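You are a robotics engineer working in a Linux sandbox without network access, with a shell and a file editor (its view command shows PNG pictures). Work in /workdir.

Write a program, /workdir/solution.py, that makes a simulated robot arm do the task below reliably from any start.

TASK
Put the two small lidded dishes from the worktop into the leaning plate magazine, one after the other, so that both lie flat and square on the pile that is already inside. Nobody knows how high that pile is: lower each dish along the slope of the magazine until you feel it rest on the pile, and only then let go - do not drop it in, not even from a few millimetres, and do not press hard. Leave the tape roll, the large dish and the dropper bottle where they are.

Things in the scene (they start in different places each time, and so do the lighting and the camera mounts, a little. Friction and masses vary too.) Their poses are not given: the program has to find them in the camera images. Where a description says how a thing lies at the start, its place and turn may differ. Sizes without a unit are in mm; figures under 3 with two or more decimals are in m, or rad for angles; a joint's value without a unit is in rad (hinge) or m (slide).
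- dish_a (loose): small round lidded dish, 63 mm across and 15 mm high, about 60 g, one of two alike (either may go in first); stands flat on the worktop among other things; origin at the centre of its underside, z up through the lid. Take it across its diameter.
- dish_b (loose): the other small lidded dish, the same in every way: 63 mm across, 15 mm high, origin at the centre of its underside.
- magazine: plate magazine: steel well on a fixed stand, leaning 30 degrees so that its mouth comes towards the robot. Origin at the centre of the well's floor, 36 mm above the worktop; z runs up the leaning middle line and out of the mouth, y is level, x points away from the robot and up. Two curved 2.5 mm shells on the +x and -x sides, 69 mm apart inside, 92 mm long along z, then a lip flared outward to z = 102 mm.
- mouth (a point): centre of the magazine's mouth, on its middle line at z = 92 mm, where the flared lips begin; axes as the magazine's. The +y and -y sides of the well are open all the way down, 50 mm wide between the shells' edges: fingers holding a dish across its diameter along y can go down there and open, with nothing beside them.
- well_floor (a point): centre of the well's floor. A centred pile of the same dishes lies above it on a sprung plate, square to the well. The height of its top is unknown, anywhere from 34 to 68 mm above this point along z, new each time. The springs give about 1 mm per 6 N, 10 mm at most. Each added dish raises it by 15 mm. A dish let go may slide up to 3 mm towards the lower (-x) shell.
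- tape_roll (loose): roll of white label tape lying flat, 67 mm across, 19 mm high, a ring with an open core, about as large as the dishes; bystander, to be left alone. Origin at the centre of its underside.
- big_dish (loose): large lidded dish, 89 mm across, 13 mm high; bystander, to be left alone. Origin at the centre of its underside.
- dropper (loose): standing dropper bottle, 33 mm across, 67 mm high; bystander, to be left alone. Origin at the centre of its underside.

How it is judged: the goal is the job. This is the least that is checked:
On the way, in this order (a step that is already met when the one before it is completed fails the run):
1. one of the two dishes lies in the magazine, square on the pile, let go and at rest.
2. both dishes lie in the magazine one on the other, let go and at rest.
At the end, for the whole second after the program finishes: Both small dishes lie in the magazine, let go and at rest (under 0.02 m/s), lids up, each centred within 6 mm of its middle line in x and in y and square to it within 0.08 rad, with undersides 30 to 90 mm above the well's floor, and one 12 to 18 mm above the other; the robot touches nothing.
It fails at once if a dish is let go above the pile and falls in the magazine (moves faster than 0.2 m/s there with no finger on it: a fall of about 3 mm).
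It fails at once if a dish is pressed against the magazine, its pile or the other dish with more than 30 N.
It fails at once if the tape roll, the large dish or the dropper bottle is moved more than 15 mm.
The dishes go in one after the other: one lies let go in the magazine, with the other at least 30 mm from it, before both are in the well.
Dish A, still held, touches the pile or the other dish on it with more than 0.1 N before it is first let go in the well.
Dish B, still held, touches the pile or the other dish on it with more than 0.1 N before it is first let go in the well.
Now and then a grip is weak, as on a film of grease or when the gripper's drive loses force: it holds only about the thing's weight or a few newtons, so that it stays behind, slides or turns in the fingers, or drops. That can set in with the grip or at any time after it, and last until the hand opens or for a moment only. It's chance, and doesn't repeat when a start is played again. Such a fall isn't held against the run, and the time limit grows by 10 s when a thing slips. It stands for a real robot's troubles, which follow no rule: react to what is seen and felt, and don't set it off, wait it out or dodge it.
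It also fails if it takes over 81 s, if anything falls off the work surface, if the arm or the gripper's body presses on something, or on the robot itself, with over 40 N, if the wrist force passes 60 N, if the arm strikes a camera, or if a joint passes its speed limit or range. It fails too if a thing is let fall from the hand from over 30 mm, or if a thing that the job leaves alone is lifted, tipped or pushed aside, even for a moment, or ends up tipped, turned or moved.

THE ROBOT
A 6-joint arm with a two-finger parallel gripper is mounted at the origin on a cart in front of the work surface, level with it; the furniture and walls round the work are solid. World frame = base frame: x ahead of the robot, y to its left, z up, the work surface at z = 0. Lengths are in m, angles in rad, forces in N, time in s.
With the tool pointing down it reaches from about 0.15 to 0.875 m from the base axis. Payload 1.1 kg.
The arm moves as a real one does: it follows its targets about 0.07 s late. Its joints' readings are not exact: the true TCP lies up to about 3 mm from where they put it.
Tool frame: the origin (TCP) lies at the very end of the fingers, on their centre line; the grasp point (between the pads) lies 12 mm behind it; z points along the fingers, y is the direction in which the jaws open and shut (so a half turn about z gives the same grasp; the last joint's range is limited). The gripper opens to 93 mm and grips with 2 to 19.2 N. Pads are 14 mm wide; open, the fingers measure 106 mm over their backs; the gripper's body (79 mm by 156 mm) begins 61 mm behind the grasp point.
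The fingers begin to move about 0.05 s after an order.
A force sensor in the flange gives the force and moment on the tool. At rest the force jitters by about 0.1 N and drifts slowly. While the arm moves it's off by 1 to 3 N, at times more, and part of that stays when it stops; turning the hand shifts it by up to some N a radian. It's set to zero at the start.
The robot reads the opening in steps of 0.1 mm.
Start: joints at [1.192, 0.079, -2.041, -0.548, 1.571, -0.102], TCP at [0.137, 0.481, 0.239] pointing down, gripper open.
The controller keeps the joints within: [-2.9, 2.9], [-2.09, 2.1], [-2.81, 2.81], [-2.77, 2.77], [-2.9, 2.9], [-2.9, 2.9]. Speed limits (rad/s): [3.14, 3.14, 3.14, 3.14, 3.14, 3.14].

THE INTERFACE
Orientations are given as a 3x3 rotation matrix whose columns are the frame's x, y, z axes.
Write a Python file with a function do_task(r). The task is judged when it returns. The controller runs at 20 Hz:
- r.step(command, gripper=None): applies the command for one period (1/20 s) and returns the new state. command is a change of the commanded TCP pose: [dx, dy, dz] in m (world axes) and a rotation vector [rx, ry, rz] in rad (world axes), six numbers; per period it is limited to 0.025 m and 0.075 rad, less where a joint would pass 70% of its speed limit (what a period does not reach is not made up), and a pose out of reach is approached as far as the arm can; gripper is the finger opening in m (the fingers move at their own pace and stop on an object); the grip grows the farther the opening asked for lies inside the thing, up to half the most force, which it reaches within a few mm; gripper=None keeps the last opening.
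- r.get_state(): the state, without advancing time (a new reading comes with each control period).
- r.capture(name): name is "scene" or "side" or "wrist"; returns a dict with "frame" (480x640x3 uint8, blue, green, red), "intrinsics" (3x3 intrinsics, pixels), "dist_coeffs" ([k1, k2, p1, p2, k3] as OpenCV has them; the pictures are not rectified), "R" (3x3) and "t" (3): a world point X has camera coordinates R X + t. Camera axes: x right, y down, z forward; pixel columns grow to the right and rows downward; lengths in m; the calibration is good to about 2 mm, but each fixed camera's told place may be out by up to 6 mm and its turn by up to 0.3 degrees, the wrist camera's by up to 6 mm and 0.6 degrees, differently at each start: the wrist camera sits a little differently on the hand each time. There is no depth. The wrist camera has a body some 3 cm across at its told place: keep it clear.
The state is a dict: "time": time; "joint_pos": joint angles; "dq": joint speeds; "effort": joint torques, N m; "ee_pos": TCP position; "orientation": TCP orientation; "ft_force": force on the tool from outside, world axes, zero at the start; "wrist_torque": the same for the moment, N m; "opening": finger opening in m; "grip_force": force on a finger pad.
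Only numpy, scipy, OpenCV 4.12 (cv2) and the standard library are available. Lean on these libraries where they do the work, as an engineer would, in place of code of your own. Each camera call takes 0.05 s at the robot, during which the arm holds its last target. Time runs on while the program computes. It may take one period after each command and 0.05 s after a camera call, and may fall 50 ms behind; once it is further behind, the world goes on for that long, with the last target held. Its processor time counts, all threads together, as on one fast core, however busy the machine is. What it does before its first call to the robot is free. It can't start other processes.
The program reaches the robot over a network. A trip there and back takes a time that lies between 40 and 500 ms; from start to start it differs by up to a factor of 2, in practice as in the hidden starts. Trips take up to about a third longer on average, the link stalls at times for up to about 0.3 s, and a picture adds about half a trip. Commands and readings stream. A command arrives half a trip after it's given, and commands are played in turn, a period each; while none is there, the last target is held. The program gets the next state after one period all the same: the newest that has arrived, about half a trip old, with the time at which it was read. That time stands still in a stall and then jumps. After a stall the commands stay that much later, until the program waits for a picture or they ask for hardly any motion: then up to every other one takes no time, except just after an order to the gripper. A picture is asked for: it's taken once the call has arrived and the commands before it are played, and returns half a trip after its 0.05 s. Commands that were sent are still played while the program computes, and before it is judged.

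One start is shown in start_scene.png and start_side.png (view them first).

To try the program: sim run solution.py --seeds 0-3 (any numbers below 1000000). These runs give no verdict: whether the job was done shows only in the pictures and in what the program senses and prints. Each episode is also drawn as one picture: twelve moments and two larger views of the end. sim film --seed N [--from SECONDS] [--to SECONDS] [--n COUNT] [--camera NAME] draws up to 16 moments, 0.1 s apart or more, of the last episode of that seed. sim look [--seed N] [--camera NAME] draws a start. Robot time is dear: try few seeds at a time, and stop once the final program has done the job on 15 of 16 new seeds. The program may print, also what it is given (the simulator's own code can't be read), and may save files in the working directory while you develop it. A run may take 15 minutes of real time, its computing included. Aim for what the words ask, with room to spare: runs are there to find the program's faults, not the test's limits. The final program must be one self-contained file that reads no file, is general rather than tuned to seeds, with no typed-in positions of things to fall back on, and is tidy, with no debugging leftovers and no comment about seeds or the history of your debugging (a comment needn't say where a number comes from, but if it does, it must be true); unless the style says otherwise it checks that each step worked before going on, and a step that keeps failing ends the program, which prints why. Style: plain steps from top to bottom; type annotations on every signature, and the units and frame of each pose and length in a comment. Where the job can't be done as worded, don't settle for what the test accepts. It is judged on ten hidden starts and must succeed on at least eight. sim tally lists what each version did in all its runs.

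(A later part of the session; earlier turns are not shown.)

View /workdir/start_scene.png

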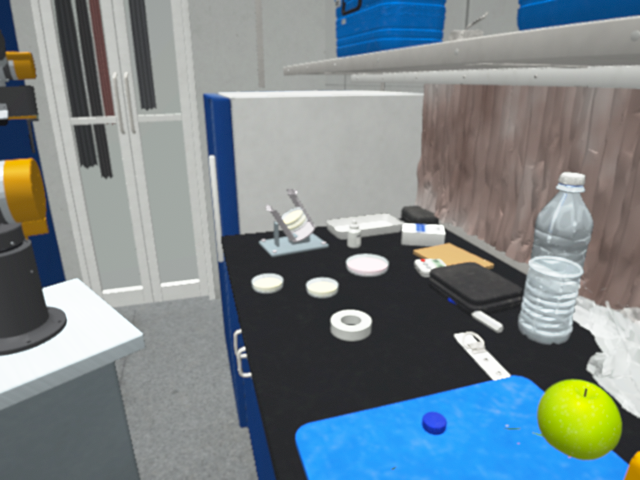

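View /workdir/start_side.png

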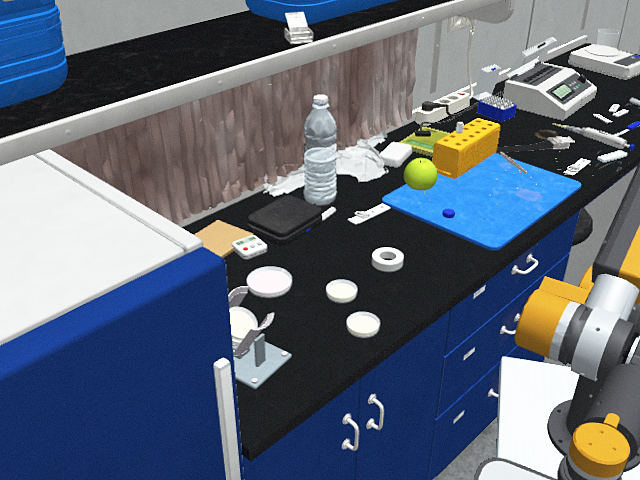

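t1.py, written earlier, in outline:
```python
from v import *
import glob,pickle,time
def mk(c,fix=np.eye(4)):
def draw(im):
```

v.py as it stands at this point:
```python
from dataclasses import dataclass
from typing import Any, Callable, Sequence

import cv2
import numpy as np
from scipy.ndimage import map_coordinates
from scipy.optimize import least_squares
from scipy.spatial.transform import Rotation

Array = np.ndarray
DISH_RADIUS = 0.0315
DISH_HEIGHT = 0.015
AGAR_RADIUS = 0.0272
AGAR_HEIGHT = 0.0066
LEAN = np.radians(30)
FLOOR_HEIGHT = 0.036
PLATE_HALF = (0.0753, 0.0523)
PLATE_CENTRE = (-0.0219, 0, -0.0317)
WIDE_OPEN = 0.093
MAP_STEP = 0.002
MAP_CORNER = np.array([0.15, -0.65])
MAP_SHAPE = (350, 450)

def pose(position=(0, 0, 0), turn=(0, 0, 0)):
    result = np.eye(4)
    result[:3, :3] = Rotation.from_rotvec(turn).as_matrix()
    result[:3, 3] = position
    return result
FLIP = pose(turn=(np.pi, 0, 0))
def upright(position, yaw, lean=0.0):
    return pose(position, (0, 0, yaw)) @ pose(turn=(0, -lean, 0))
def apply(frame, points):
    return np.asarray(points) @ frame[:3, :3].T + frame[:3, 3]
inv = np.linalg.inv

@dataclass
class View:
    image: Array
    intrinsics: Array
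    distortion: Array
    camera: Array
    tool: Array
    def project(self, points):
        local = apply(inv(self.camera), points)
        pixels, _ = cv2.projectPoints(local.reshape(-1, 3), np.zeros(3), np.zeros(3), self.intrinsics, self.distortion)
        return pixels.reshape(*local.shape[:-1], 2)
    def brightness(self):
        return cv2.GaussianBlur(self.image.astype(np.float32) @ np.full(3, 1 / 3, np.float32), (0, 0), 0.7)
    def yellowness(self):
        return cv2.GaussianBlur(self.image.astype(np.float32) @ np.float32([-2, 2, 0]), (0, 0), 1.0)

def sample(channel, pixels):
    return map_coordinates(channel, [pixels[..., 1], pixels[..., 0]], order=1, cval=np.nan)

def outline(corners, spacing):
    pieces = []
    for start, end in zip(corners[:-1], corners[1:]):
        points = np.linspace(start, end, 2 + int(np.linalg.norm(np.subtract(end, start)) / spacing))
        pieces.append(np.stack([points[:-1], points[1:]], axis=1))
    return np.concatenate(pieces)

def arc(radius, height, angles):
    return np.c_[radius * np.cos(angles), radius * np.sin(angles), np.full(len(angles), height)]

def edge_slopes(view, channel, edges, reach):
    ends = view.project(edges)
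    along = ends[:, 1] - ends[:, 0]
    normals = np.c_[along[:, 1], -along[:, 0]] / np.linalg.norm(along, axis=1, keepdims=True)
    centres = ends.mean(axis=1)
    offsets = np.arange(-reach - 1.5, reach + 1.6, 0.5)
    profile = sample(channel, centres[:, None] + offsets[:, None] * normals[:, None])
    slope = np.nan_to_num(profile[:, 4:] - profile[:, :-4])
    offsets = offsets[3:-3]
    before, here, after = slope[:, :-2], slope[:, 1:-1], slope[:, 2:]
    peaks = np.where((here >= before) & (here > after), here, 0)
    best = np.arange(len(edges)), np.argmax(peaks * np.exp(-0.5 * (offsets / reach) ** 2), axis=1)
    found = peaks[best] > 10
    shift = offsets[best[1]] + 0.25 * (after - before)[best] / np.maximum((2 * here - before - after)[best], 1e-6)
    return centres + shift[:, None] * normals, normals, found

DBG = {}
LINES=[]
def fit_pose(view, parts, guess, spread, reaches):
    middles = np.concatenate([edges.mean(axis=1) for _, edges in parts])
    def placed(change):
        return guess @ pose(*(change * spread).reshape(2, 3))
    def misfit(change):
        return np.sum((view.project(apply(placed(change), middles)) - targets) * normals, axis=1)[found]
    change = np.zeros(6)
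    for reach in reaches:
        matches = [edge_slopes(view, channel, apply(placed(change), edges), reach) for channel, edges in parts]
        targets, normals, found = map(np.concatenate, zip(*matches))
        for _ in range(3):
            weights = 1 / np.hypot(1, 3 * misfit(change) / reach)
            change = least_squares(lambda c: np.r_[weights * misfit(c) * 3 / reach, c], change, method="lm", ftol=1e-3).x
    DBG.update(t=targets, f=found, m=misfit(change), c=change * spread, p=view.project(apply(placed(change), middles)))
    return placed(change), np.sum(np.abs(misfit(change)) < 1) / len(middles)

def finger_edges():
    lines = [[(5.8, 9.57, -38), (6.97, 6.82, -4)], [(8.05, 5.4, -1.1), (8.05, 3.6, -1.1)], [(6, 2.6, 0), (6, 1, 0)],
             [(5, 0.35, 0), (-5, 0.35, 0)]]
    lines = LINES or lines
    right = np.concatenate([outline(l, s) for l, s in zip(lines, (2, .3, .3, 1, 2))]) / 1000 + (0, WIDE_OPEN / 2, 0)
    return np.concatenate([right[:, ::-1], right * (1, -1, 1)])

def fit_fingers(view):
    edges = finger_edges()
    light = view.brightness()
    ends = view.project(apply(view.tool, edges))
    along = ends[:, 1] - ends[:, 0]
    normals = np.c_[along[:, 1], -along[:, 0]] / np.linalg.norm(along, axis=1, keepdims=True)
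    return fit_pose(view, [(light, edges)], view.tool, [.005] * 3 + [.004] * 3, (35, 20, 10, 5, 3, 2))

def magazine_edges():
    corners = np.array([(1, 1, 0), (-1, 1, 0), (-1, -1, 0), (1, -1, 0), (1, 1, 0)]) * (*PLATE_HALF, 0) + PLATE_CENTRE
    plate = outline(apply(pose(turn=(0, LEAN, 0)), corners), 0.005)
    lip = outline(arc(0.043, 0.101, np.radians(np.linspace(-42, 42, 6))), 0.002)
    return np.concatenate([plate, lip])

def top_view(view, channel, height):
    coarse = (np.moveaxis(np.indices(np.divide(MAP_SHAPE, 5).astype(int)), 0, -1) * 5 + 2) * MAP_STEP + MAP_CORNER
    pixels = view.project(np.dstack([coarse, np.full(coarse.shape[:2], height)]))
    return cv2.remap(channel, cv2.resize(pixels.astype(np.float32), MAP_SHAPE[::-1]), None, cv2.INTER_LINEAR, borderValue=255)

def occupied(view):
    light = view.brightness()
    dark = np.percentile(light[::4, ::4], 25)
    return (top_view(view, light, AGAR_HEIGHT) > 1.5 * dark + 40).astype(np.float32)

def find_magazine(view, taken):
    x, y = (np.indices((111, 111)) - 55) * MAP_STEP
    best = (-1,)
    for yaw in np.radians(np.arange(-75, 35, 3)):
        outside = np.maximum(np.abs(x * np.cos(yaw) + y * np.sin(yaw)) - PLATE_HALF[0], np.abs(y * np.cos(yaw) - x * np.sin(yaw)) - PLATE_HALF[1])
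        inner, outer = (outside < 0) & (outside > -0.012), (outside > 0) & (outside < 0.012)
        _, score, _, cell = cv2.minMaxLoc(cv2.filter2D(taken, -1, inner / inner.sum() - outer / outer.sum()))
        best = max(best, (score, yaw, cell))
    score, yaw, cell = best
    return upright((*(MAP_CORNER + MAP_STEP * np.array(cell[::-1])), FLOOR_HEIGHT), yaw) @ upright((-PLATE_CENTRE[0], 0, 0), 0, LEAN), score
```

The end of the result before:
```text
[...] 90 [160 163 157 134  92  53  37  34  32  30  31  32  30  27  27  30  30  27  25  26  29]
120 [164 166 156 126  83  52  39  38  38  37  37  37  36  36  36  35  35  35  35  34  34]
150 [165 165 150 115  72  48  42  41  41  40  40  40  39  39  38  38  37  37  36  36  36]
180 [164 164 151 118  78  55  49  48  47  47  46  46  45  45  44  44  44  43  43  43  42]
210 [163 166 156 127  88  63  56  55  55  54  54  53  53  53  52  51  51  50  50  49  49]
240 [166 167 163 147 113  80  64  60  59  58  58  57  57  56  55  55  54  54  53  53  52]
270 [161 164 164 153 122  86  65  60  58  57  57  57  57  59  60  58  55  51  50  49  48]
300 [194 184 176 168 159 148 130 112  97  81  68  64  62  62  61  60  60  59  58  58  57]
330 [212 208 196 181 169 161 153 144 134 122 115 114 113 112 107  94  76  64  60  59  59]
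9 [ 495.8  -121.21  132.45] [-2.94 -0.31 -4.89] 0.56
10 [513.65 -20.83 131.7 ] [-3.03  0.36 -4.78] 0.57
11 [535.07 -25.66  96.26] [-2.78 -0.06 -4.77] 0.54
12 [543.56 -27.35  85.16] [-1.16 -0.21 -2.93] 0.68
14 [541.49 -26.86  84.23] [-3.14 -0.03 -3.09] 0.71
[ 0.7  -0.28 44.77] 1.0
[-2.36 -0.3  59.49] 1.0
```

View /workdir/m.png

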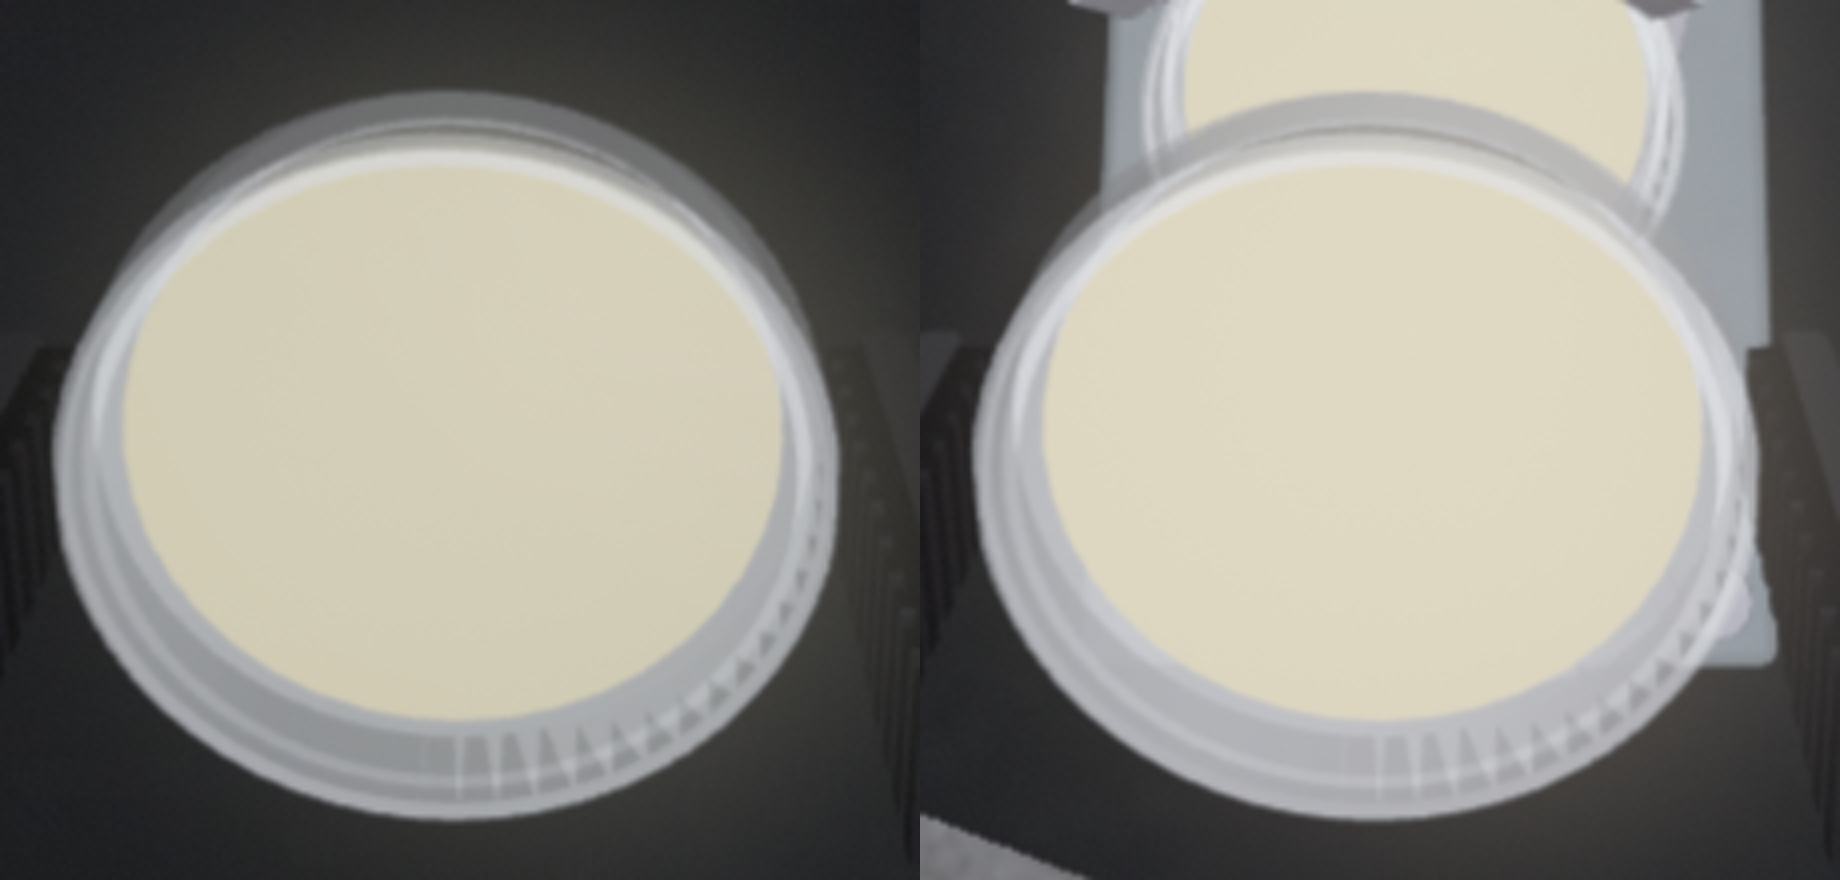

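```bash
cd /workdir; cat > t4.py <<'E'
from t1 import *
import copy
log,p=pickle.load(open('d/p3.pkl','rb'));V=[View(**c) for c in p]
mount=inv(V[0].tool)@V[0].camera
print(np.array([(inv(v.tool)@v.camera)[:3,3] for v in V]).T*1e3)
mount=np.median([inv(v.tool)@v.camera for v in V],0)
for v in V:v.tool=v.camera@inv(mount);v.Y=v.yellowness();v.B=v.brightness()
ang=np.linspace(0,2*np.pi,73);mid=(ang[1:]+ang[:-1])/2
ring=lambda r,z:np.stack([arc(r,z,ang[:-1]),arc(r,z,ang[1:])],1)
ME=magazine_edges()
# 0-5 hand-eye, 6-7 dish xy, 8-11 magazine, 12.. agarR agarZ lidR baseR, 16 pile, 17,18 placed xy, 19 in-hand x, 20 lidZ
x0=np.r_[np.zeros(6),.4975,-.166,.5722,-.0325,.0368,-.182,.0272,.0066,.0312,.029,.058,-.003,0,-.002,.0145]
sel={}
def scenes(x):
    M=upright(x[8:11],x[11],LEAN)
    for i in (0,1,2,3,4,5,6,8,9,10,11,12,15):
        v=copy.copy(V[i]);v.camera=v.tool@pose(x[:3],x[3:6])@mount
        if i in(0,1,10,11,12,15):yield (i,'m'),v,v.B,apply(M,ME)
        if i in(0,11,12):continue
        D=M@pose((0,0,x[16]-.015)) if i==1 else M@pose((x[17],x[18],x[16])) if i==15 else upright((*x[6:8],.0011),0) if i<7 else v.tool@FLIP@pose((x[19],0,-.0035))
        if i not in sel:
            c=(inv(D)@v.camera)[:3,3];sel[i]=(c[0]*np.cos(mid)+c[1]*np.sin(mid)-.029)/c[2]
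        s=sel[i]
        yield (i,'a'),v,v.Y,apply(D,ring(x[12],x[13])[s<.1])
        if i in(1,15,9,10):continue
        yield (i,'l'),v,v.B,apply(D,ring(x[14],x[20])[s<0])
        if (s>.25).any():yield (i,'b'),v,v.B,apply(D,ring(x[15],0)[s>.25])
x=x0
for reach in(6,4,3,2):
    mt=[edge_slopes(v,ch,e,reach) for k,v,ch,e in scenes(x)]
    def mis(x):return [np.sum((v.project(e.mean(1))-t)*n,1)*ok for (k,v,ch,e),(t,n,ok) in zip(scenes(x),mt)]
    w=1/np.hypot(1,3*np.concatenate(mis(x))/reach)
    x=least_squares(lambda x:np.r_[w*np.concatenate(mis(x)),x[:6]/.003],x,method='lm',ftol=1e-5).x
print(x*1e3)
for (k,*_),m in zip(scenes(x),mis(x)):print(k,len(m),(m!=0).sum(),m[m!=0].mean().round(2),m[m!=0].std().round(2))
M=upright(x[8:11],x[11],LEAN);print('felt pile',apply(inv(M),log[600][1]['ee_pos'])*1e3-[0,0,3.5])
E
python3 t4.py
```

```text
[[  81.86   81.81   81.97   81.9    81.97   81.92   81.95   82.01   81.97   81.94   81.78   81.97   81.96   81.96   81.97   81.96]
 [  10.17   10.19   10.11   10.14   10.14   10.15   10.14   10.22   10.14   10.38    9.73   10.14   10.14   10.14   10.14   10.17]
 [-140.58 -140.18 -140.62 -140.51 -140.54 -140.45 -140.43 -140.53 -140.53 -140.49 -140.53 -140.52 -140.53 -140.52 -140.52 -140.5 ]]
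[   0.28    0.08    1.16    0.68   -3.83    0.1   497.33 -166.05  572.34  -32.54   35.51 -182.68   27.74    3.42   31.58   30.87   57.82   -3.08   -0.09   -2.44   11.3 ]
(0, 'm') 139 135 0.13 0.51
(1, 'm') 139 123 -0.04 0.55
(1, 'a') 72 72 -0.02 0.16
(2, 'a') 51 51 0.19 0.24
(2, 'l') 45 45 0.12 0.31
(3, 'a') 51 51 -0.06 0.28
(3, 'l') 45 45 -0.18 0.26
(4, 'a') 51 51 -0.01 0.09
(4, 'l') 44 44 -0.05 0.13
(4, 'b') 3 3 0.15 0.11
(5, 'a') 49 49 0.0 0.18
(5, 'l') 44 44 0.04 0.12
(5, 'b') 15 15 -0.07 0.19
(6, 'a') 49 49 -0.02 0.17
(6, 'l') 44 44 0.04 0.11
(6, 'b') 16 16 -0.04 0.19
(8, 'a') 49 49 -0.0 0.28
(8, 'l') 44 44 -0.05 0.28
(8, 'b') 16 16 0.12 0.15
(9, 'a') 49 49 -0.0 0.28
(10, 'm') 139 100 -0.16 0.47
(10, 'a') 49 49 -0.01 0.26
(11, 'm') 139 103 -0.26 0.37
(12, 'm') 139 98 -0.35 0.34
(15, 'm') 139 120 -0.06 0.58
(15, 'a') 72 72 -0.01 0.11
felt pile [ 0.34 -0.04 58.6 ]
```

```bash
cd /workdir; cat > solution.py <<'E'
"""Load two small dishes into the leaning plate magazine, feeling for the top of the pile.

Lengths are in m, angles in rad, forces in N and times in s, unless a comment says otherwise.
A pose is a 4x4 matrix that takes points from a thing's own frame to the frame named with it.
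  world:    the robot's base; z up, the worktop at z = 0.
  tool:     at the fingertips; z along the fingers, y across the jaws, the camera on the +x side.
  magazine: at the centre of the well's floor; z out of the mouth, y level.
  dish:     at the centre of the underside; z up through the lid.
"""
from dataclasses import dataclass
from typing import Any, Callable, Sequence

import cv2
import numpy as np
from numpy.linalg import inv, norm
from numpy.typing import ArrayLike
from scipy.ndimage import distance_transform_edt, map_coordinates
from scipy.optimize import least_squares
from scipy.spatial.transform import Rotation

Array = np.ndarray

# A small dish. Each ring is (radius, height), m, dish frame.
DISH_WIDTH = 0.063  # m
DISH_HEIGHT = 0.015  # m
AGAR_RING = (0.0277, 0.006)
LID_RING = (0.0315, 0.014)
FOOT_RING = (0.0299, 0.0)

# The magazine and the base plate of its stand.
LEAN = np.radians(30)  # rad from the vertical
FLOOR_HEIGHT = 0.036  # m, the well's floor above the worktop
PILE_RANGE = (0.034, 0.068)  # m, magazine z of the pile's top at the start
PLATE_HALF = (0.0753, 0.0523, 0.0)  # m, half the plate's length and width
PLATE_CENTRE = (-0.0219, 0.0, -0.0317)  # m, magazine frame with its lean taken out

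# The hand. The boxes (lowest and highest corner, m, tool frame) are fingers and dish, body, camera.
HAND_BOXES = np.array([[(-0.032, -0.055, -0.073), (0.032, 0.055, 0.004)],
                       [(-0.057, -0.079, -0.240), (0.030, 0.079, -0.073)],
                       [(0.060, -0.010, -0.165), (0.100, 0.035, -0.120)]])
WIDE_OPEN = 0.093  # m between the pads
OPEN = 0.080  # m between the pads, clear of a dish
SQUEEZE = 0.056  # m between the pads, far enough inside a dish for the full grip
FIRM_GRIP = 6.0  # N on a pad

# How the job is done.
PERIOD = 0.05  # s
SURVEY_POSITION = (0.323, -0.063, 0.44)  # m, world: from here the camera overlooks the worktop
SURVEY_YAW = -0.53  # rad about world z
WELL_VIEW = (-0.045, -0.010, 0.125)  # m, magazine: from here the camera looks down the well
HOVER = 0.08  # m, fingertips above a dish's underside for the close look
GRIP_HEIGHT = 0.003  # m, fingertips above the underside of a held dish
ENTRY_HEIGHT = 0.118  # m, magazine z of a dish's underside before it goes in
AIM_X = -0.001  # m, magazine x of a dish going in: shortens its slide to the lower shell
FEEL_GAP = 0.006  # m above the pile as seen, where feeling for it begins
FEEL_SPEED = 0.0025  # m/s
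TOUCH_FORCE = 2.5  # N
ATTEMPTS = 4

# The top view of the worktop: rows run along world x, columns along world y.
MAP_CORNER = np.array([0.15, -0.65])  # m, world
MAP_STEP = 0.002  # m per cell
MAP_SHAPE = (350, 450)  # cells


class StepFailed(Exception):
    """A step did not have the result it should have."""


def require(condition: bool, problem: str) -> None:
    if not condition:
        raise StepFailed(problem)


def retry(step: Callable[..., Any], *arguments: Any) -> Any:
    """Repeat a step until it works; the last failure is passed on."""
    for _ in range(ATTEMPTS - 1):
        try:
            return step(*arguments)
        except StepFailed as problem:
            print(f"Trying again: {problem}")
    return step(*arguments)


# ---------------------------------------------------------------- Geometry

def pose(position: ArrayLike = (0, 0, 0), turn: ArrayLike = (0, 0, 0)) -> Array:
    """Pose from a position (m) and a rotation vector (rad), both in the parent frame."""
    result = np.eye(4)
    result[:3, :3] = Rotation.from_rotvec(turn).as_matrix()
    result[:3, 3] = position
    return result


def standing(position: ArrayLike, yaw: float, lean: float = 0.0) -> Array:
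    """World pose at a position (m), turned about z and then leaning towards its own -x (rad)."""
    return pose(position, (0, 0, yaw)) @ pose(turn=(0, -lean, 0))


def facing(frame: Array, position: ArrayLike) -> Array:
    """World pose of the tool at a position (m) in a frame, pointing against that frame's z."""
    return frame @ pose(position, (np.pi, 0, 0))


def apply(frame: Array, points: ArrayLike) -> Array:
    """Points (m) of a frame, expressed in its parent frame."""
    return np.asarray(points) @ frame[:3, :3].T + frame[:3, 3]


def turn_of(frame: Array) -> Array:
    """Rotation vector (rad) of a pose, in its parent frame."""
    return Rotation.from_matrix(frame[:3, :3]).as_rotvec()


def yaw_of(frame: Array) -> float:
    """Heading (rad) of a pose's x axis about its parent's z."""
    return np.arctan2(frame[1, 0], frame[0, 0])


def tilt_of(frame: Array) -> float:
    """Angle (rad) between a pose's z axis and its parent's."""
    return np.arccos(np.clip(frame[2, 2], -1, 1))


def between(start: Array, goal: Array, shares: Array) -> list[Array]:
    """World poses at the given shares (0 to 1) of the straight way between two world poses."""
    change = inv(start) @ goal
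    turn = turn_of(change)
    return [start @ pose(share * change[:3, 3], share * turn) for share in shares]


def arc(radius: float, height: float, angles: Array) -> Array:
    """Points (m) on a circle about a thing's own z axis."""
    return np.c_[radius * np.cos(angles), radius * np.sin(angles), np.full(len(angles), height)]


def outline(corners: ArrayLike, spacing: float) -> Array:
    """Cut a polyline into pieces about `spacing` long (n x 2 x 3, units and frame as given)."""
    pieces = []
    for start, end in zip(corners[:-1], corners[1:]):
        points = np.linspace(start, end, 2 + int(norm(np.subtract(end, start)) / spacing))
        pieces.append(np.stack([points[:-1], points[1:]], axis=1))
    return np.concatenate(pieces)


def clearance(tools: list[Array], magazine: Array) -> float:
    """Least distance (m) between the magazine's shells and the hand (all poses in the world)."""
    angles = np.radians(np.r_[-44:45:22, 136:225:22])
    rings = [(0.037, 0.03), (0.037, 0.06), (0.037, 0.085), (0.043, 0.102)]  # m, magazine
    shells = np.concatenate([arc(*ring, angles) for ring in rings])
    points = np.concatenate([apply(inv(tool) @ magazine, shells) for tool in tools])[:, None]
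    return norm(points - np.clip(points, HAND_BOXES[:, 0], HAND_BOXES[:, 1]), axis=-1).min()


# ---------------------------------------------------------------- Seeing

@dataclass
class View:
    """A picture from the wrist camera."""
    image: Array
    intrinsics: Array
    distortion: Array
    camera: Array  # pose, world
    tool: Array  # pose, world

    def project(self, points: Array) -> Array:
        """Pixels (column, row) of world points (m)."""
        local = apply(inv(self.camera), points)
        pixels, _ = cv2.projectPoints(local.reshape(-1, 3), np.zeros(3), np.zeros(3),
                                      self.intrinsics, self.distortion)
        return pixels.reshape(*local.shape[:-1], 2)

    def brightness(self) -> Array:
        return cv2.GaussianBlur(self.image @ np.full(3, 1 / 3, np.float32), (0, 0), 0.7)

    def yellowness(self) -> Array:
        return cv2.GaussianBlur(self.image @ np.float32([-2, 2, 0]), (0, 0), 1.0)


def match_edges(view: View, channel: Array, edges: Array, reach: int) -> tuple[Array, Array, Array]:
    """Search `reach` pixels to both sides of each edge piece (m, world) for a step in the channel.

    The channel is higher to the left of a piece, as the camera sees it.
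    Returns the pixels of the steps, the directions searched, and which steps are distinct.
    """
    ends = view.project(edges)
    along = ends[:, 1] - ends[:, 0]
    normals = np.c_[along[:, 1], -along[:, 0]] / norm(along, axis=1, keepdims=True)
    centres = ends.mean(axis=1)
    offsets = np.arange(-reach - 1.5, reach + 1.6, 0.5)
    pixels = centres[:, None] + offsets[:, None] * normals[:, None]
    profile = map_coordinates(channel, [pixels[..., 1], pixels[..., 0]], order=1, cval=np.nan)
    rise = np.nan_to_num(profile[:, 4:] - profile[:, :-4])
    before, here, after, offsets = rise[:, :-2], rise[:, 1:-1], rise[:, 2:], offsets[3:-3]
    peaks = np.where((here >= before) & (here > after), here, 0)
    best = np.arange(len(edges)), np.argmax(peaks * np.exp(-0.5 * (offsets / reach) ** 2), axis=1)
    shifts = offsets + 0.25 * (after - before) / np.maximum(2 * here - before - after, 1e-6)
    return centres + shifts[best][:, None] * normals, normals, peaks[best] > 8


def fit_pose(view: View, parts: list[tuple[Array, Array]], guess: Array, spread: ArrayLike,
             reaches: Sequence[int]) -> tuple[Array, float]:
    """Lay a thing's edges onto the picture; returns its world pose and the share of edges that fit.

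    Each part is a channel and the edge pieces (m, the thing's frame) that show in it. `spread` is
    how far off the guess (world) may be: x, y, z in m, then three turns in rad, the thing's frame.
    """
    middles = np.concatenate([edges.mean(axis=1) for _, edges in parts])

    def placed(change: Array) -> Array:
        return guess @ pose(*(change * spread).reshape(2, 3))

    def misfit(change: Array) -> Array:
        return ((view.project(apply(placed(change), middles)) - targets) * normals).sum(1)[found]

    def cost(change: Array) -> Array:
        return np.r_[weights * misfit(change), change]

    best = np.zeros(6)
    for reach in reaches:
        matches = [match_edges(view, channel, apply(placed(best), edges), reach)
                   for channel, edges in parts]
        targets, normals, found = map(np.concatenate, zip(*matches))
        for _ in range(2):
            weights = 1 / np.hypot(reach / 3, misfit(best))
            best = least_squares(cost, best, ftol=1e-2).x
    return placed(best), np.sum(np.abs(misfit(best)) < 1) / len(middles)


def fit_fingers(view: View) -> Array:
    """World pose at which the tool appears, from its wide open fingers against the floor."""
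    # Lines on a finger and their spacing: mm, tool frame, with y counted from the pad's face.
    lines = [([(5.9, 9.6, -39.5), (7.3, 6.8, -5.5)], 2.0),  # back of the finger
             ([(8.3, 5.4, -2.6), (8.3, 3.6, -2.6)], 0.3),  # end of the finger
             ([(6.3, 2.6, -1.5), (6.3, 1.0, -1.5)], 0.3),  # end of the pad
             ([(5.3, 0.35, -1.5), (-4.7, 0.35, -1.5)], 1.0)]  # face of the pad
    finger = np.concatenate([outline(*line) for line in lines]) / 1000 + (0, WIDE_OPEN / 2, 0)
    edges = np.concatenate([finger[:, ::-1], finger * (1, -1, 1)])
    tool, share = fit_pose(view, [(view.brightness(), edges)], view.tool, [0.005] * 6,
                           (35, 20, 10, 5, 3, 2))
    require(share > 0.7, "the fingers cannot be made out, so the camera cannot be calibrated")
    return tool


def fit_magazine(view: View, guess: Array) -> Array:
    """World pose of the magazine, from its base plate and upper lip, near a guess (world)."""
    corners = np.array([(1, 1, 0), (-1, 1, 0), (-1, -1, 0), (1, -1, 0), (1, 1, 0)]) * PLATE_HALF
    plate = apply(pose(turn=(0, LEAN, 0)), corners + PLATE_CENTRE)  # m, magazine
    lip = arc(0.043, 0.101, np.radians(np.linspace(-42, 42, 6)))  # m, magazine
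    edges = np.concatenate([outline(plate, 0.005), outline(lip, 0.002)])
    magazine, share = fit_pose(view, [(view.brightness(), edges)], guess,
                               (0.005, 0.005, 0.005, 0.02, 0.004, 0.03), (12, 8, 5, 3, 2))
    require(share > 0.5 and abs(tilt_of(magazine) - LEAN) < 0.04, "the magazine cannot be made out")
    return magazine


def fit_dish(view: View, guess: Array, spread: ArrayLike, on_dark: bool) -> Array:
    """World pose of a small dish near a guess (world; `spread` as in fit_pose).

    The edge of its yellow agar is always used; its outline only against the dark worktop.
    """
    angles = np.linspace(0, 2 * np.pi, 73)
    eye = (inv(guess) @ view.camera)[:3, 3]  # m, dish
    # Above zero where the camera sees the outside of the wall, which hides the agar's edge there.
    slant = (arc(1, 0, angles[1:] - angles[1] / 2) @ eye - FOOT_RING[0]) / eye[2]
    parts = [(view.yellowness(), outline(arc(*AGAR_RING, angles), 1)[slant < 0.1])]
    if on_dark:
        lid, foot = (outline(arc(*ring, angles), 1) for ring in (LID_RING, FOOT_RING))
        parts.append((view.brightness(), np.concatenate([lid[slant < 0], foot[slant > 0.25]])))
    dish, share = fit_pose(view, parts, guess, spread, (30, 15, 8, 4, 2))
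    require(share > 0.35, "no dish is seen where one should be")
    return dish


def fit_held_dish(view: View, on_dark: bool) -> Array:
    """Pose of the dish between the pads, in the tool frame."""
    guess = facing(view.tool, (0, 0, GRIP_HEIGHT))
    return inv(view.tool) @ fit_dish(view, guess, (0.004, 0.0005, 0.004, 0.002, 0.1, 1e-6), on_dark)


def top_view(view: View, channel: Array) -> Array:
    """A channel of the picture, laid onto the map of the worktop."""
    cells = 5 * np.moveaxis(np.indices(np.array(MAP_SHAPE) // 5), 0, -1) + 2
    points = np.insert(MAP_CORNER + MAP_STEP * cells, 2, AGAR_RING[1], axis=-1)  # m, world
    pixels = cv2.resize(view.project(points).astype(np.float32), MAP_SHAPE[::-1])
    return cv2.remap(channel, pixels, None, cv2.INTER_LINEAR, borderValue=255)


def occupied(view: View) -> Array:
    """Map of the cells that do not show the bare, dark worktop."""
    light = view.brightness()
    return top_view(view, light) > 1.5 * np.percentile(light[::4, ::4], 25) + 40


def search_magazine(view: View) -> Array:
    """Rough world pose of the magazine: where the map looks most like its base plate."""
    taken = occupied(view).astype(np.float32)
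    x, y = (np.indices((111, 111)) - 55) * MAP_STEP  # m from the plate's centre, world axes
    candidates = []
    for yaw in SURVEY_YAW + np.radians(np.arange(-54, 55, 3)):
        beyond = np.maximum(np.abs(x * np.cos(yaw) + y * np.sin(yaw)) - PLATE_HALF[0],
                            np.abs(y * np.cos(yaw) - x * np.sin(yaw)) - PLATE_HALF[1])  # m
        inner, outer = (beyond < 0) & (beyond > -0.012), (beyond > 0) & (beyond < 0.012)
        scores = cv2.filter2D(taken, -1, inner / inner.sum() - outer / outer.sum())
        candidates.append((scores.max(), yaw, np.unravel_index(scores.argmax(), MAP_SHAPE)))
    _, yaw, cell = max(candidates)
    over_plate = standing((*(MAP_CORNER + MAP_STEP * np.array(cell)), FLOOR_HEIGHT), yaw)
    return over_plate @ pose((-PLATE_CENTRE[0], 0, 0), (0, -LEAN, 0))


def discs(mask: Array, radius: float) -> list[Array]:
    """Centres (x, y in m, world) of the full, round patches of about this radius (m) on the map."""
    _, labels, stats, centres = cv2.connectedComponentsWithStats(mask.astype(np.uint8))
    radii = np.sqrt(stats[:, cv2.CC_STAT_AREA] / np.pi)  # cells
    return [MAP_CORNER + MAP_STEP * centres[patch]
            for patch in np.flatnonzero(np.abs(radii * MAP_STEP / radius - 1) < 0.15)
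            if distance_transform_edt(labels == patch).max() > 0.8 * radii[patch]]


def search_dish(view: View, magazine: Array) -> Array:
    """Centre (x, y in m, world) of the loose small dish nearest to the magazine (world pose)."""
    light, yellow = view.brightness(), view.yellowness()
    tint = yellow / (light + 1)
    agar = top_view(view, tint) > np.median(tint[light > 80]) + 0.1
    taken = occupied(view)
    # Where the light bleaches the agar, the outline still tells a small dish from the other things.
    found = discs(agar & taken, AGAR_RING[0]) + discs(taken, 1.04 * LID_RING[0])
    well = view.project(apply(magazine, np.linspace((0, 0, 0.02), (0, 0, 0.1), 9)))  # pixels
    loose = [spot for spot in found if norm(well - view.project(np.r_[spot, 0]), axis=1).min() > 20]
    require(len(loose) > 0, "no small dish is seen on the worktop")
    return min(loose, key=lambda spot: norm(spot - magazine[:2, 3]))


# ---------------------------------------------------------------- Moving

class Arm:
    """The robot, with its commanded pose, and watching over the dish that it holds."""

    def __init__(self, robot: Any) -> None:
        self.robot = robot
        self.state = robot.get_state()
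        self.target = self.tool()  # commanded tool pose, world
        self.camera_fix = np.eye(4)  # true camera pose, in the frame of the told one
        self.holding = False

    def tool(self) -> Array:
        """Tool pose as last read, world."""
        result = pose(self.state["ee_pos"])
        result[:3, :3] = self.state["orientation"]
        return result

    def step(self, target: Array, opening: float | None = None) -> None:
        """Command a tool pose (world) and an opening (m) for one period."""
        command = np.r_[target[:3, 3] - self.target[:3, 3], turn_of(target @ inv(self.target))]
        self.state = self.robot.step(command, opening)
        self.target = target
        if self.holding and self.state["opening"] < DISH_WIDTH - 0.004:
            self.holding = False
            raise StepFailed("the dish slipped out of the fingers")

    def settle(self) -> Array:
        """Wait until arm and fingers are still; returns the force (N, world) on the tool then."""
        readings = {}  # by the time they were read, so that a stalled link does not pass for rest
        for count in range(50):
            self.step(self.target)
            readings[self.state["time"]] = np.r_[self.state["ee_pos"], self.state["opening"],
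                                                 self.state["ft_force"]]
            latest = np.array(list(readings.values())[-4:])
            if count >= 5 and len(latest) == 4 and np.ptp(latest[:, :4], axis=0).max() < 0.0002:
                return latest[:, 4:].mean(axis=0)
        raise StepFailed("the arm does not come to rest")

    def move(self, goal: Array, speed: float = 0.22, force_limit: float = 25.0) -> None:
        """Go straight to a tool pose (world) at a mean speed (m/s), unless the force (N) jumps."""
        change = inv(self.target) @ goal
        duration = max(norm(change[:3, 3]) / speed, norm(turn_of(change)) / 0.7) + 0.2  # s
        phases = np.linspace(0, np.pi, int(duration / PERIOD) + 1)[1:]
        force = np.array(self.state["ft_force"])
        for share in (1 - np.cos(phases)) / 2:
            self.step(goal @ inv(change) @ pose(share * change[:3, 3], share * turn_of(change)))
            require(norm(self.state["ft_force"] - force) < force_limit, "something is in the way")

    def travel(self, goal: Array, magazine: Array) -> None:
        """Go to a tool pose by the lowest route that clears the magazine (both world poses)."""
        for height in np.arange(0.06, 0.25, 0.02):  # m, world z
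            first, second = self.target.copy(), goal.copy()
            first[2, 3], second[2, 3] = max(first[2, 3], height), max(second[2, 3], height)
            if clearance(between(first, second, np.linspace(0, 1, 30)), magazine) > 0.01:
                break
        for waypoint in (first, second, goal):
            if not np.allclose(waypoint, self.target):
                self.move(waypoint)

    def look(self) -> View:
        """Come to rest and take a picture; further commands count from the pose it was taken at."""
        self.settle()
        shot = self.robot.capture("wrist")
        self.state = self.robot.get_state()
        self.target = self.tool()
        world = pose(shot["t"])  # pose of the world, in the told camera frame
        world[:3, :3] = shot["R"]
        return View(shot["frame"], shot["intrinsics"], shot["dist_coeffs"],
                    inv(world) @ self.camera_fix, self.target)

    def feel(self, down: Array, distance: float) -> bool:
        """Creep along a world direction for at most a distance (m); True if a touch ended it."""
        free = self.settle()
        pushed = 0
        while distance > 0 and pushed < 2:
            read_at = self.state["time"]
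            self.step(pose(down * FEEL_SPEED * PERIOD) @ self.target)
            while self.state["time"] == read_at:  # no further without a new reading
                self.step(self.target)
            distance -= FEEL_SPEED * PERIOD
            pushed = pushed + 1 if (free - self.state["ft_force"]) @ down > TOUCH_FORCE else 0
        return (free - self.settle()) @ down > TOUCH_FORCE

    def grip(self) -> None:
        """Close the fingers on a dish."""
        for _ in range(30):
            self.step(self.target, SQUEEZE)
            if self.state["opening"] < DISH_WIDTH + 0.002:
                break
        self.settle()
        require(abs(self.state["opening"] - DISH_WIDTH) < 0.002, "the fingers missed the dish")
        require(self.state["grip_force"] > FIRM_GRIP, "the grip is weak")
        self.holding = True

    def release(self) -> None:
        """Ease the grip off, so that the pile's springs come back gently, and open the fingers."""
        if self.holding:
            self.holding = False
            for opening in np.linspace(SQUEEZE + 0.002, DISH_WIDTH + 0.001, 16):
                self.step(self.target, opening)
        for _ in range(30):
            self.step(self.target, OPEN)
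            if self.state["opening"] > OPEN - 0.003:
                return
        raise StepFailed("the fingers do not open")


# ---------------------------------------------------------------- The steps of the job

def survey(arm: Arm) -> View:
    """Take a picture of the whole worktop."""
    arm.move(facing(standing(SURVEY_POSITION, SURVEY_YAW, LEAN), (0, 0, 0)))
    return arm.look()


def calibrate_camera(arm: Arm) -> None:
    """Find how the camera really sits on the hand, from where it sees the fingers."""
    view = survey(arm)
    arm.camera_fix = inv(view.camera) @ view.tool @ inv(fit_fingers(view)) @ view.camera


def find_magazine(arm: Arm) -> tuple[View, Array]:
    """A picture of the worktop, and the magazine's world pose in it."""
    overview = arm.look()
    return overview, fit_magazine(overview, search_magazine(overview))


def inspect_well(arm: Arm, magazine: Array) -> tuple[Array, Array]:
    """Look down the well: a better world pose of the magazine, and its top dish's pose in it."""
    arm.travel(facing(magazine, WELL_VIEW), magazine)
    view = arm.look()
    magazine = fit_magazine(view, standing(magazine[:3, 3], yaw_of(magazine), LEAN))
    top = fit_dish(view, magazine @ pose((0, 0, np.mean(PILE_RANGE))),
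                   (0.003, 0.003, 0.03, 0.02, 0.02, 1e-6), on_dark=False)
    return magazine, inv(magazine) @ top


def choose_yaw(overview: View, spot: Array, magazine: Array) -> float:
    """The hand's yaw (rad, world) with most room round the dish at a spot (x, y in m, world)."""
    cells = np.moveaxis(np.indices(MAP_SHAPE), 0, -1)
    own = norm(MAP_CORNER + MAP_STEP * cells - spot, axis=-1) < OPEN / 2
    room = distance_transform_edt(own | ~occupied(overview)) * MAP_STEP  # m to the nearest thing

    def merit(turn: float) -> float:
        tool = facing(standing((*spot, 0), yaw_of(magazine) + turn), (0, 0, GRIP_HEIGHT))
        fingers = apply(tool, np.outer((1, -1), (0, OPEN / 2 + 0.004, 0)))[:, :2]  # m, world
        finger_room = map_coordinates(room, ((fingers - MAP_CORNER) / MAP_STEP).T, order=1).min()
        return min(finger_room - 0.006, clearance([tool], magazine), 0.02) - 0.002 * abs(turn)

    turn = max(np.radians(np.arange(-90, 91, 15)), key=merit)
    return yaw_of(magazine) + turn


def sits_well(held: Array, most_shift: float, most_tilt: float) -> bool:
    """Whether a held dish (pose in the tool frame) is within so many m and rad of its place."""
    error = inv(facing(np.eye(4), (0, 0, GRIP_HEIGHT))) @ held
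    return norm(error[:3, 3]) < most_shift and tilt_of(error) < most_tilt


def plan_grasp(arm: Arm, overview: View, magazine: Array) -> Array:
    """Hover over the next dish and look closely; returns the tool pose (world) that grips it."""
    spot = search_dish(overview, magazine)
    yaw = choose_yaw(overview, spot, magazine)
    worktop = magazine[2, 3] - FLOOR_HEIGHT  # m, world z as the arm reads it
    guess = standing((*spot, worktop), yaw)
    arm.travel(facing(guess, (0, 0, HOVER)), magazine)
    x, y, z = fit_dish(arm.look(), guess, (0.005, 0.005, 0.005, 0.01, 0.01, 1e-6), True)[:3, 3]
    grasp = facing(standing((x, y, max(z, worktop - 0.001)), yaw), (0, 0, GRIP_HEIGHT))
    require(clearance([grasp], magazine) > 0.002, "the dish lies too close to the magazine")
    return grasp


def pick_up(arm: Arm, grasp: Array) -> None:
    """Grip the dish at a tool pose (world), lift it a little, and see that it came along."""
    arm.move(grasp @ pose((0, 0, -0.02)), 0.12)
    arm.move(grasp, 0.03, force_limit=8)
    arm.settle()
    arm.grip()
    arm.move(grasp @ pose((0, 0, -0.015)), 0.04)
    held = fit_held_dish(arm.look(), on_dark=True)
    require(sits_well(held, 0.004, 0.08), "the dish moved in the fingers as it was lifted")
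    require(arm.state["grip_force"] > FIRM_GRIP, "the grip has gone weak")


def put_back(arm: Arm, grasp: Array, magazine: Array) -> None:
    """Stand a badly held dish on the worktop again, where it was gripped (tool pose, world)."""
    if norm(arm.target[:2, 3] - grasp[:2, 3]) > 0.01:
        arm.travel(grasp @ pose((0, 0, -0.035)), magazine)
    try:
        arm.move(grasp, 0.025, force_limit=8)
        arm.settle()
    finally:
        arm.release()


def regrip_in_well(arm: Arm, magazine: Array, top: Array) -> None:
    """Take hold of the well's top dish (pose in the magazine), to lay it down properly."""
    arm.travel(facing(magazine, (*top[:2, 3], ENTRY_HEIGHT + GRIP_HEIGHT)), magazine)
    arm.move(facing(magazine, top[:3, 3] + (0, 0, GRIP_HEIGHT)), 0.03, force_limit=8)
    arm.settle()
    arm.grip()


def lower_onto_pile(arm: Arm, magazine: Array, pile: float) -> None:
    """Lower the held dish along the slope until it rests on the pile, seen at z = `pile` (m)."""
    view = arm.look()
    held = fit_held_dish(view, on_dark=False)
    require(sits_well(held, 0.007, 0.12), "the dish moved in the fingers on the way")
    height = (inv(magazine) @ view.tool @ held)[2, 3]  # m, magazine
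    arm.move(magazine @ pose((AIM_X, 0, max(height, pile + FEEL_GAP))) @ inv(held), 0.03, 8)
    arm.move(magazine @ pose((AIM_X, 0, pile + FEEL_GAP)) @ inv(held), 0.03, 8)

    touches = 0
    for distance in (FEEL_GAP + 0.003, 0.004, 0.004):  # m
        touched = arm.feel(-magazine[:3, 2], distance)
        touches += touched
        view = arm.look()
        now_held = fit_held_dish(view, on_dark=False)
        dish = inv(magazine) @ view.tool @ now_held  # pose, magazine
        # In a weak grip the pile pushes the dish up the fingers before much force builds up.
        pushed_up = held[2, 3] - now_held[2, 3] > 0.0015
        on_pile = dish[2, 3] - pile < 0.002 * max(touches, 1) and tilt_of(dish) < 0.06
        if (touched or pushed_up) and on_pile:
            return
    raise StepFailed("the dish does not come to rest square on the pile")


def back_out(arm: Arm, magazine: Array) -> None:
    """If the fingers are in the well of the magazine (world pose), draw them out along it."""
    x, y, z = (inv(magazine) @ arm.target)[:3, 3]  # m, magazine
    if np.hypot(x, y) < 0.02 and z < WELL_VIEW[2]:
        arm.move(pose(magazine[:3, 2] * (WELL_VIEW[2] - z)) @ arm.target, 0.08)


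def recover(arm: Arm, grasp: Array, magazine: Array) -> None:
    """After a failed step, leave the hand empty, open and in the clear (poses in the world)."""
    try:
        if arm.holding:
            back_out(arm, magazine)
            put_back(arm, grasp, magazine)
    except StepFailed as problem:
        if arm.holding:
            raise
        print(f"While putting the dish back: {problem}")
    arm.release()
    back_out(arm, magazine)
    if arm.target[2, 3] < HOVER:
        arm.move(pose((0, 0, HOVER - arm.target[2, 3])) @ arm.target, 0.12)


def load_dish(arm: Arm, overview: View, magazine: Array, pile: float) -> tuple[View, float]:
    """Put one dish on the pile, whose top is seen at z = `pile` (m) in the magazine (world pose).

    Returns the newest picture of the worktop and the new top of the pile (m, magazine z).
    """
    grasp = plan_grasp(arm, overview, magazine)
    stray = None  # pose in the magazine of a dish that got there without being laid down well
    for _ in range(ATTEMPTS):
        try:
            if stray is None:
                pick_up(arm, grasp)
                arm.travel(facing(magazine, (AIM_X, 0, ENTRY_HEIGHT + GRIP_HEIGHT)), magazine)
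            else:
                regrip_in_well(arm, magazine, stray)
            lower_onto_pile(arm, magazine, pile)
            arm.release()
            back_out(arm, magazine)
            laid_down = True
        except StepFailed as problem:
            print(f"Trying again: {problem}")
            recover(arm, grasp, magazine)
            laid_down = False

        magazine, top = retry(inspect_well, arm, magazine)
        square = tilt_of(top) < 0.08 and np.abs(top[:3, 3] - (0, 0, pile)).max() < 0.0055
        if laid_down and square:
            return overview, top[2, 3] + DISH_HEIGHT
        stray = top if top[2, 3] > pile - DISH_HEIGHT / 2 else None
        if stray is None:
            overview = survey(arm)
            grasp = retry(plan_grasp, arm, overview, magazine)
    raise StepFailed(f"the dish does not lie square on the pile after {ATTEMPTS} attempts")


def do_task(r: Any) -> None:
    cv2.setNumThreads(1)
    arm = Arm(r)
    try:
        # 1. Overlook the worktop, calibrate the camera and find the magazine.
        retry(calibrate_camera, arm)
        overview, magazine = retry(find_magazine, arm)
        arm.release()

        # 2. Look down the well, to learn where to begin feeling for the pile.
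        magazine, top = retry(inspect_well, arm, magazine)
        pile = top[2, 3] + DISH_HEIGHT  # m, magazine z

        # 3. Load the dishes, one after the other.
        for _ in range(2):
            overview, pile = load_dish(arm, overview, magazine, pile)
        print("Both dishes lie square on the pile.")
    except StepFailed as problem:
        print(f"Stopped: {problem}")
E
cat > devtail.py <<'E'

# ---- development wrapper
import pickle, hashlib
np.set_printoptions(precision=1, suppress=True, linewidth=160)
_L=[];_V=[];_A=[];_Q=[0]
def _wrap(owner,name,after):
    f=getattr(owner,name) if isinstance(owner,type) else owner[name]
    def g(*a,**k):
        o=f(*a,**k);after(o,*a);return o
    setattr(owner,name,g) if isinstance(owner,type) else owner.__setitem__(name,g)
def _p(*a): print('%5.1f'%_A[0].state['time'],*a)
_G=globals()
_wrap(Arm,'__init__',lambda o,s,r:_A.append(s))
_wrap(Arm,'step',lambda o,s,*a:_L.append((s.target,s.state,s.holding)))
_wrap(Arm,'look',lambda o,s:_V.append(dict(o.__dict__)))
_F=[]
_wrap(Arm,'settle',lambda o,s:_F.append(o))
_M=[None]
_wrap(Arm,'feel',lambda o,s,d,x:_p('feel',o,'F',(_F[-1]-_F[-2])@_M[0][:3,:3],'grip %.1f'%s.state['grip_force']))
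_wrap(_G,'fit_pose',lambda o,*a:_Q.__setitem__(0,round(float(o[1]),2)))
_wrap(_G,'fit_fingers',lambda o,v:_p('fingers',(inv(v.tool)@o)[:3,3]*1e3,turn_of(inv(v.tool)@o)*1e3,_Q))
_wrap(_G,'fit_magazine',lambda o,*a:(_M.__setitem__(0,o),_p('mag',o[:3,3]*1e3,np.degrees(Rotation.from_matrix(o[:3,:3]).as_euler('ZXY')),_Q) if len(_V)<4 else 0))
_wrap(_G,'inspect_well',lambda o,*a:_p('TOP',o[1][:3,3]*1e3,'tilt %.3f'%tilt_of(o[1]),_Q))
_wrap(_G,'plan_grasp',lambda o,*a:_p('grasp',o[:3,3]*1e3,'yaw %.0f'%np.degrees(yaw_of(o)),_Q))
_wrap(_G,'fit_held_dish',lambda o,v,*a:_p('held',o[:3,3]*1e3,'tilt %.3f'%o[0,2],'inmag',(inv(_M[0])@v.tool@o)[:3,3]*1e3,_Q))
_do=do_task
def do_task(r):
    try:_do(r)
    finally:
        n=hashlib.md5(_V[0]['image'].tobytes()).hexdigest()[:4];print('log',n)
        pickle.dump((_L,_V),open('d/r_%s.pkl'%n,'wb'))
E
cat > show.py <<'E'
import sys,pickle,cv2,numpy as np
f=[c['image'] for n in sys.argv[1:] for c in pickle.load(open(f'd/r_{n}.pkl','rb'))[1][1:]]
f+=[f[0]*0]*(-len(f)%6)
cv2.imwrite('m.png',cv2.resize(np.vstack([np.hstack(f[i:i+6]) for i in range(0,len(f),6)]),None,fx=.52,fy=.52,interpolation=3))
E
cat solution.py devtail.py > dev.py; sim run dev.py --seeds 12,16
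```

```text
seed 12: ran (11.02 s, 0.31 s of it while the program computed)
  peaks (forces smoothed over 0.04 s; joint_speed as a share of its limit): {'wrist_N': 1.06, 'joint_speed': 0.39}
  printed:
      3.6 fingers [ 2.3 -0.6 -2.3] [-1.2 -5.6 -2.5] [0.92]
      4.1 mag [616.1 -26.9  42.3] [-34.    0.5 -30.4] [0.81]
      6.8 mag [613.9 -26.   38.4] [-34.    0.4 -30.3] [0.83]
      6.8 TOP [-0.1 -0.1 31. ] tilt 0.004 [1.0]
    Stopped: no dish is seen where one should be
    log bc4c
seed 16: ran (10.74 s, 0.31 s of it while the program computed)
  peaks (forces smoothed over 0.04 s; joint_speed as a share of its limit): {'wrist_N': 2.11, 'joint_speed': 0.48}
  printed:
      3.5 fingers [-2.8 -1.  -1.8] [-4.8 -0.7  0.4] [1.0]
      4.0 mag [ 623.9 -206.4   38.5] [-28.2   0.  -30. ] [0.94]
      6.9 mag [ 623.6 -205.4   37.7] [-28.1  -0.  -30.1] [0.83]
      6.9 TOP [-0.3 -0.1 40.2] tilt 0.005 [1.0]
    Stopped: no dish is seen where one should be
    log 06e4
seed 12 drawn, picture: /workdir/pics/film_10_12.png
seed 16 drawn, picture: /workdir/pics/film_10_16.png
2 run
```

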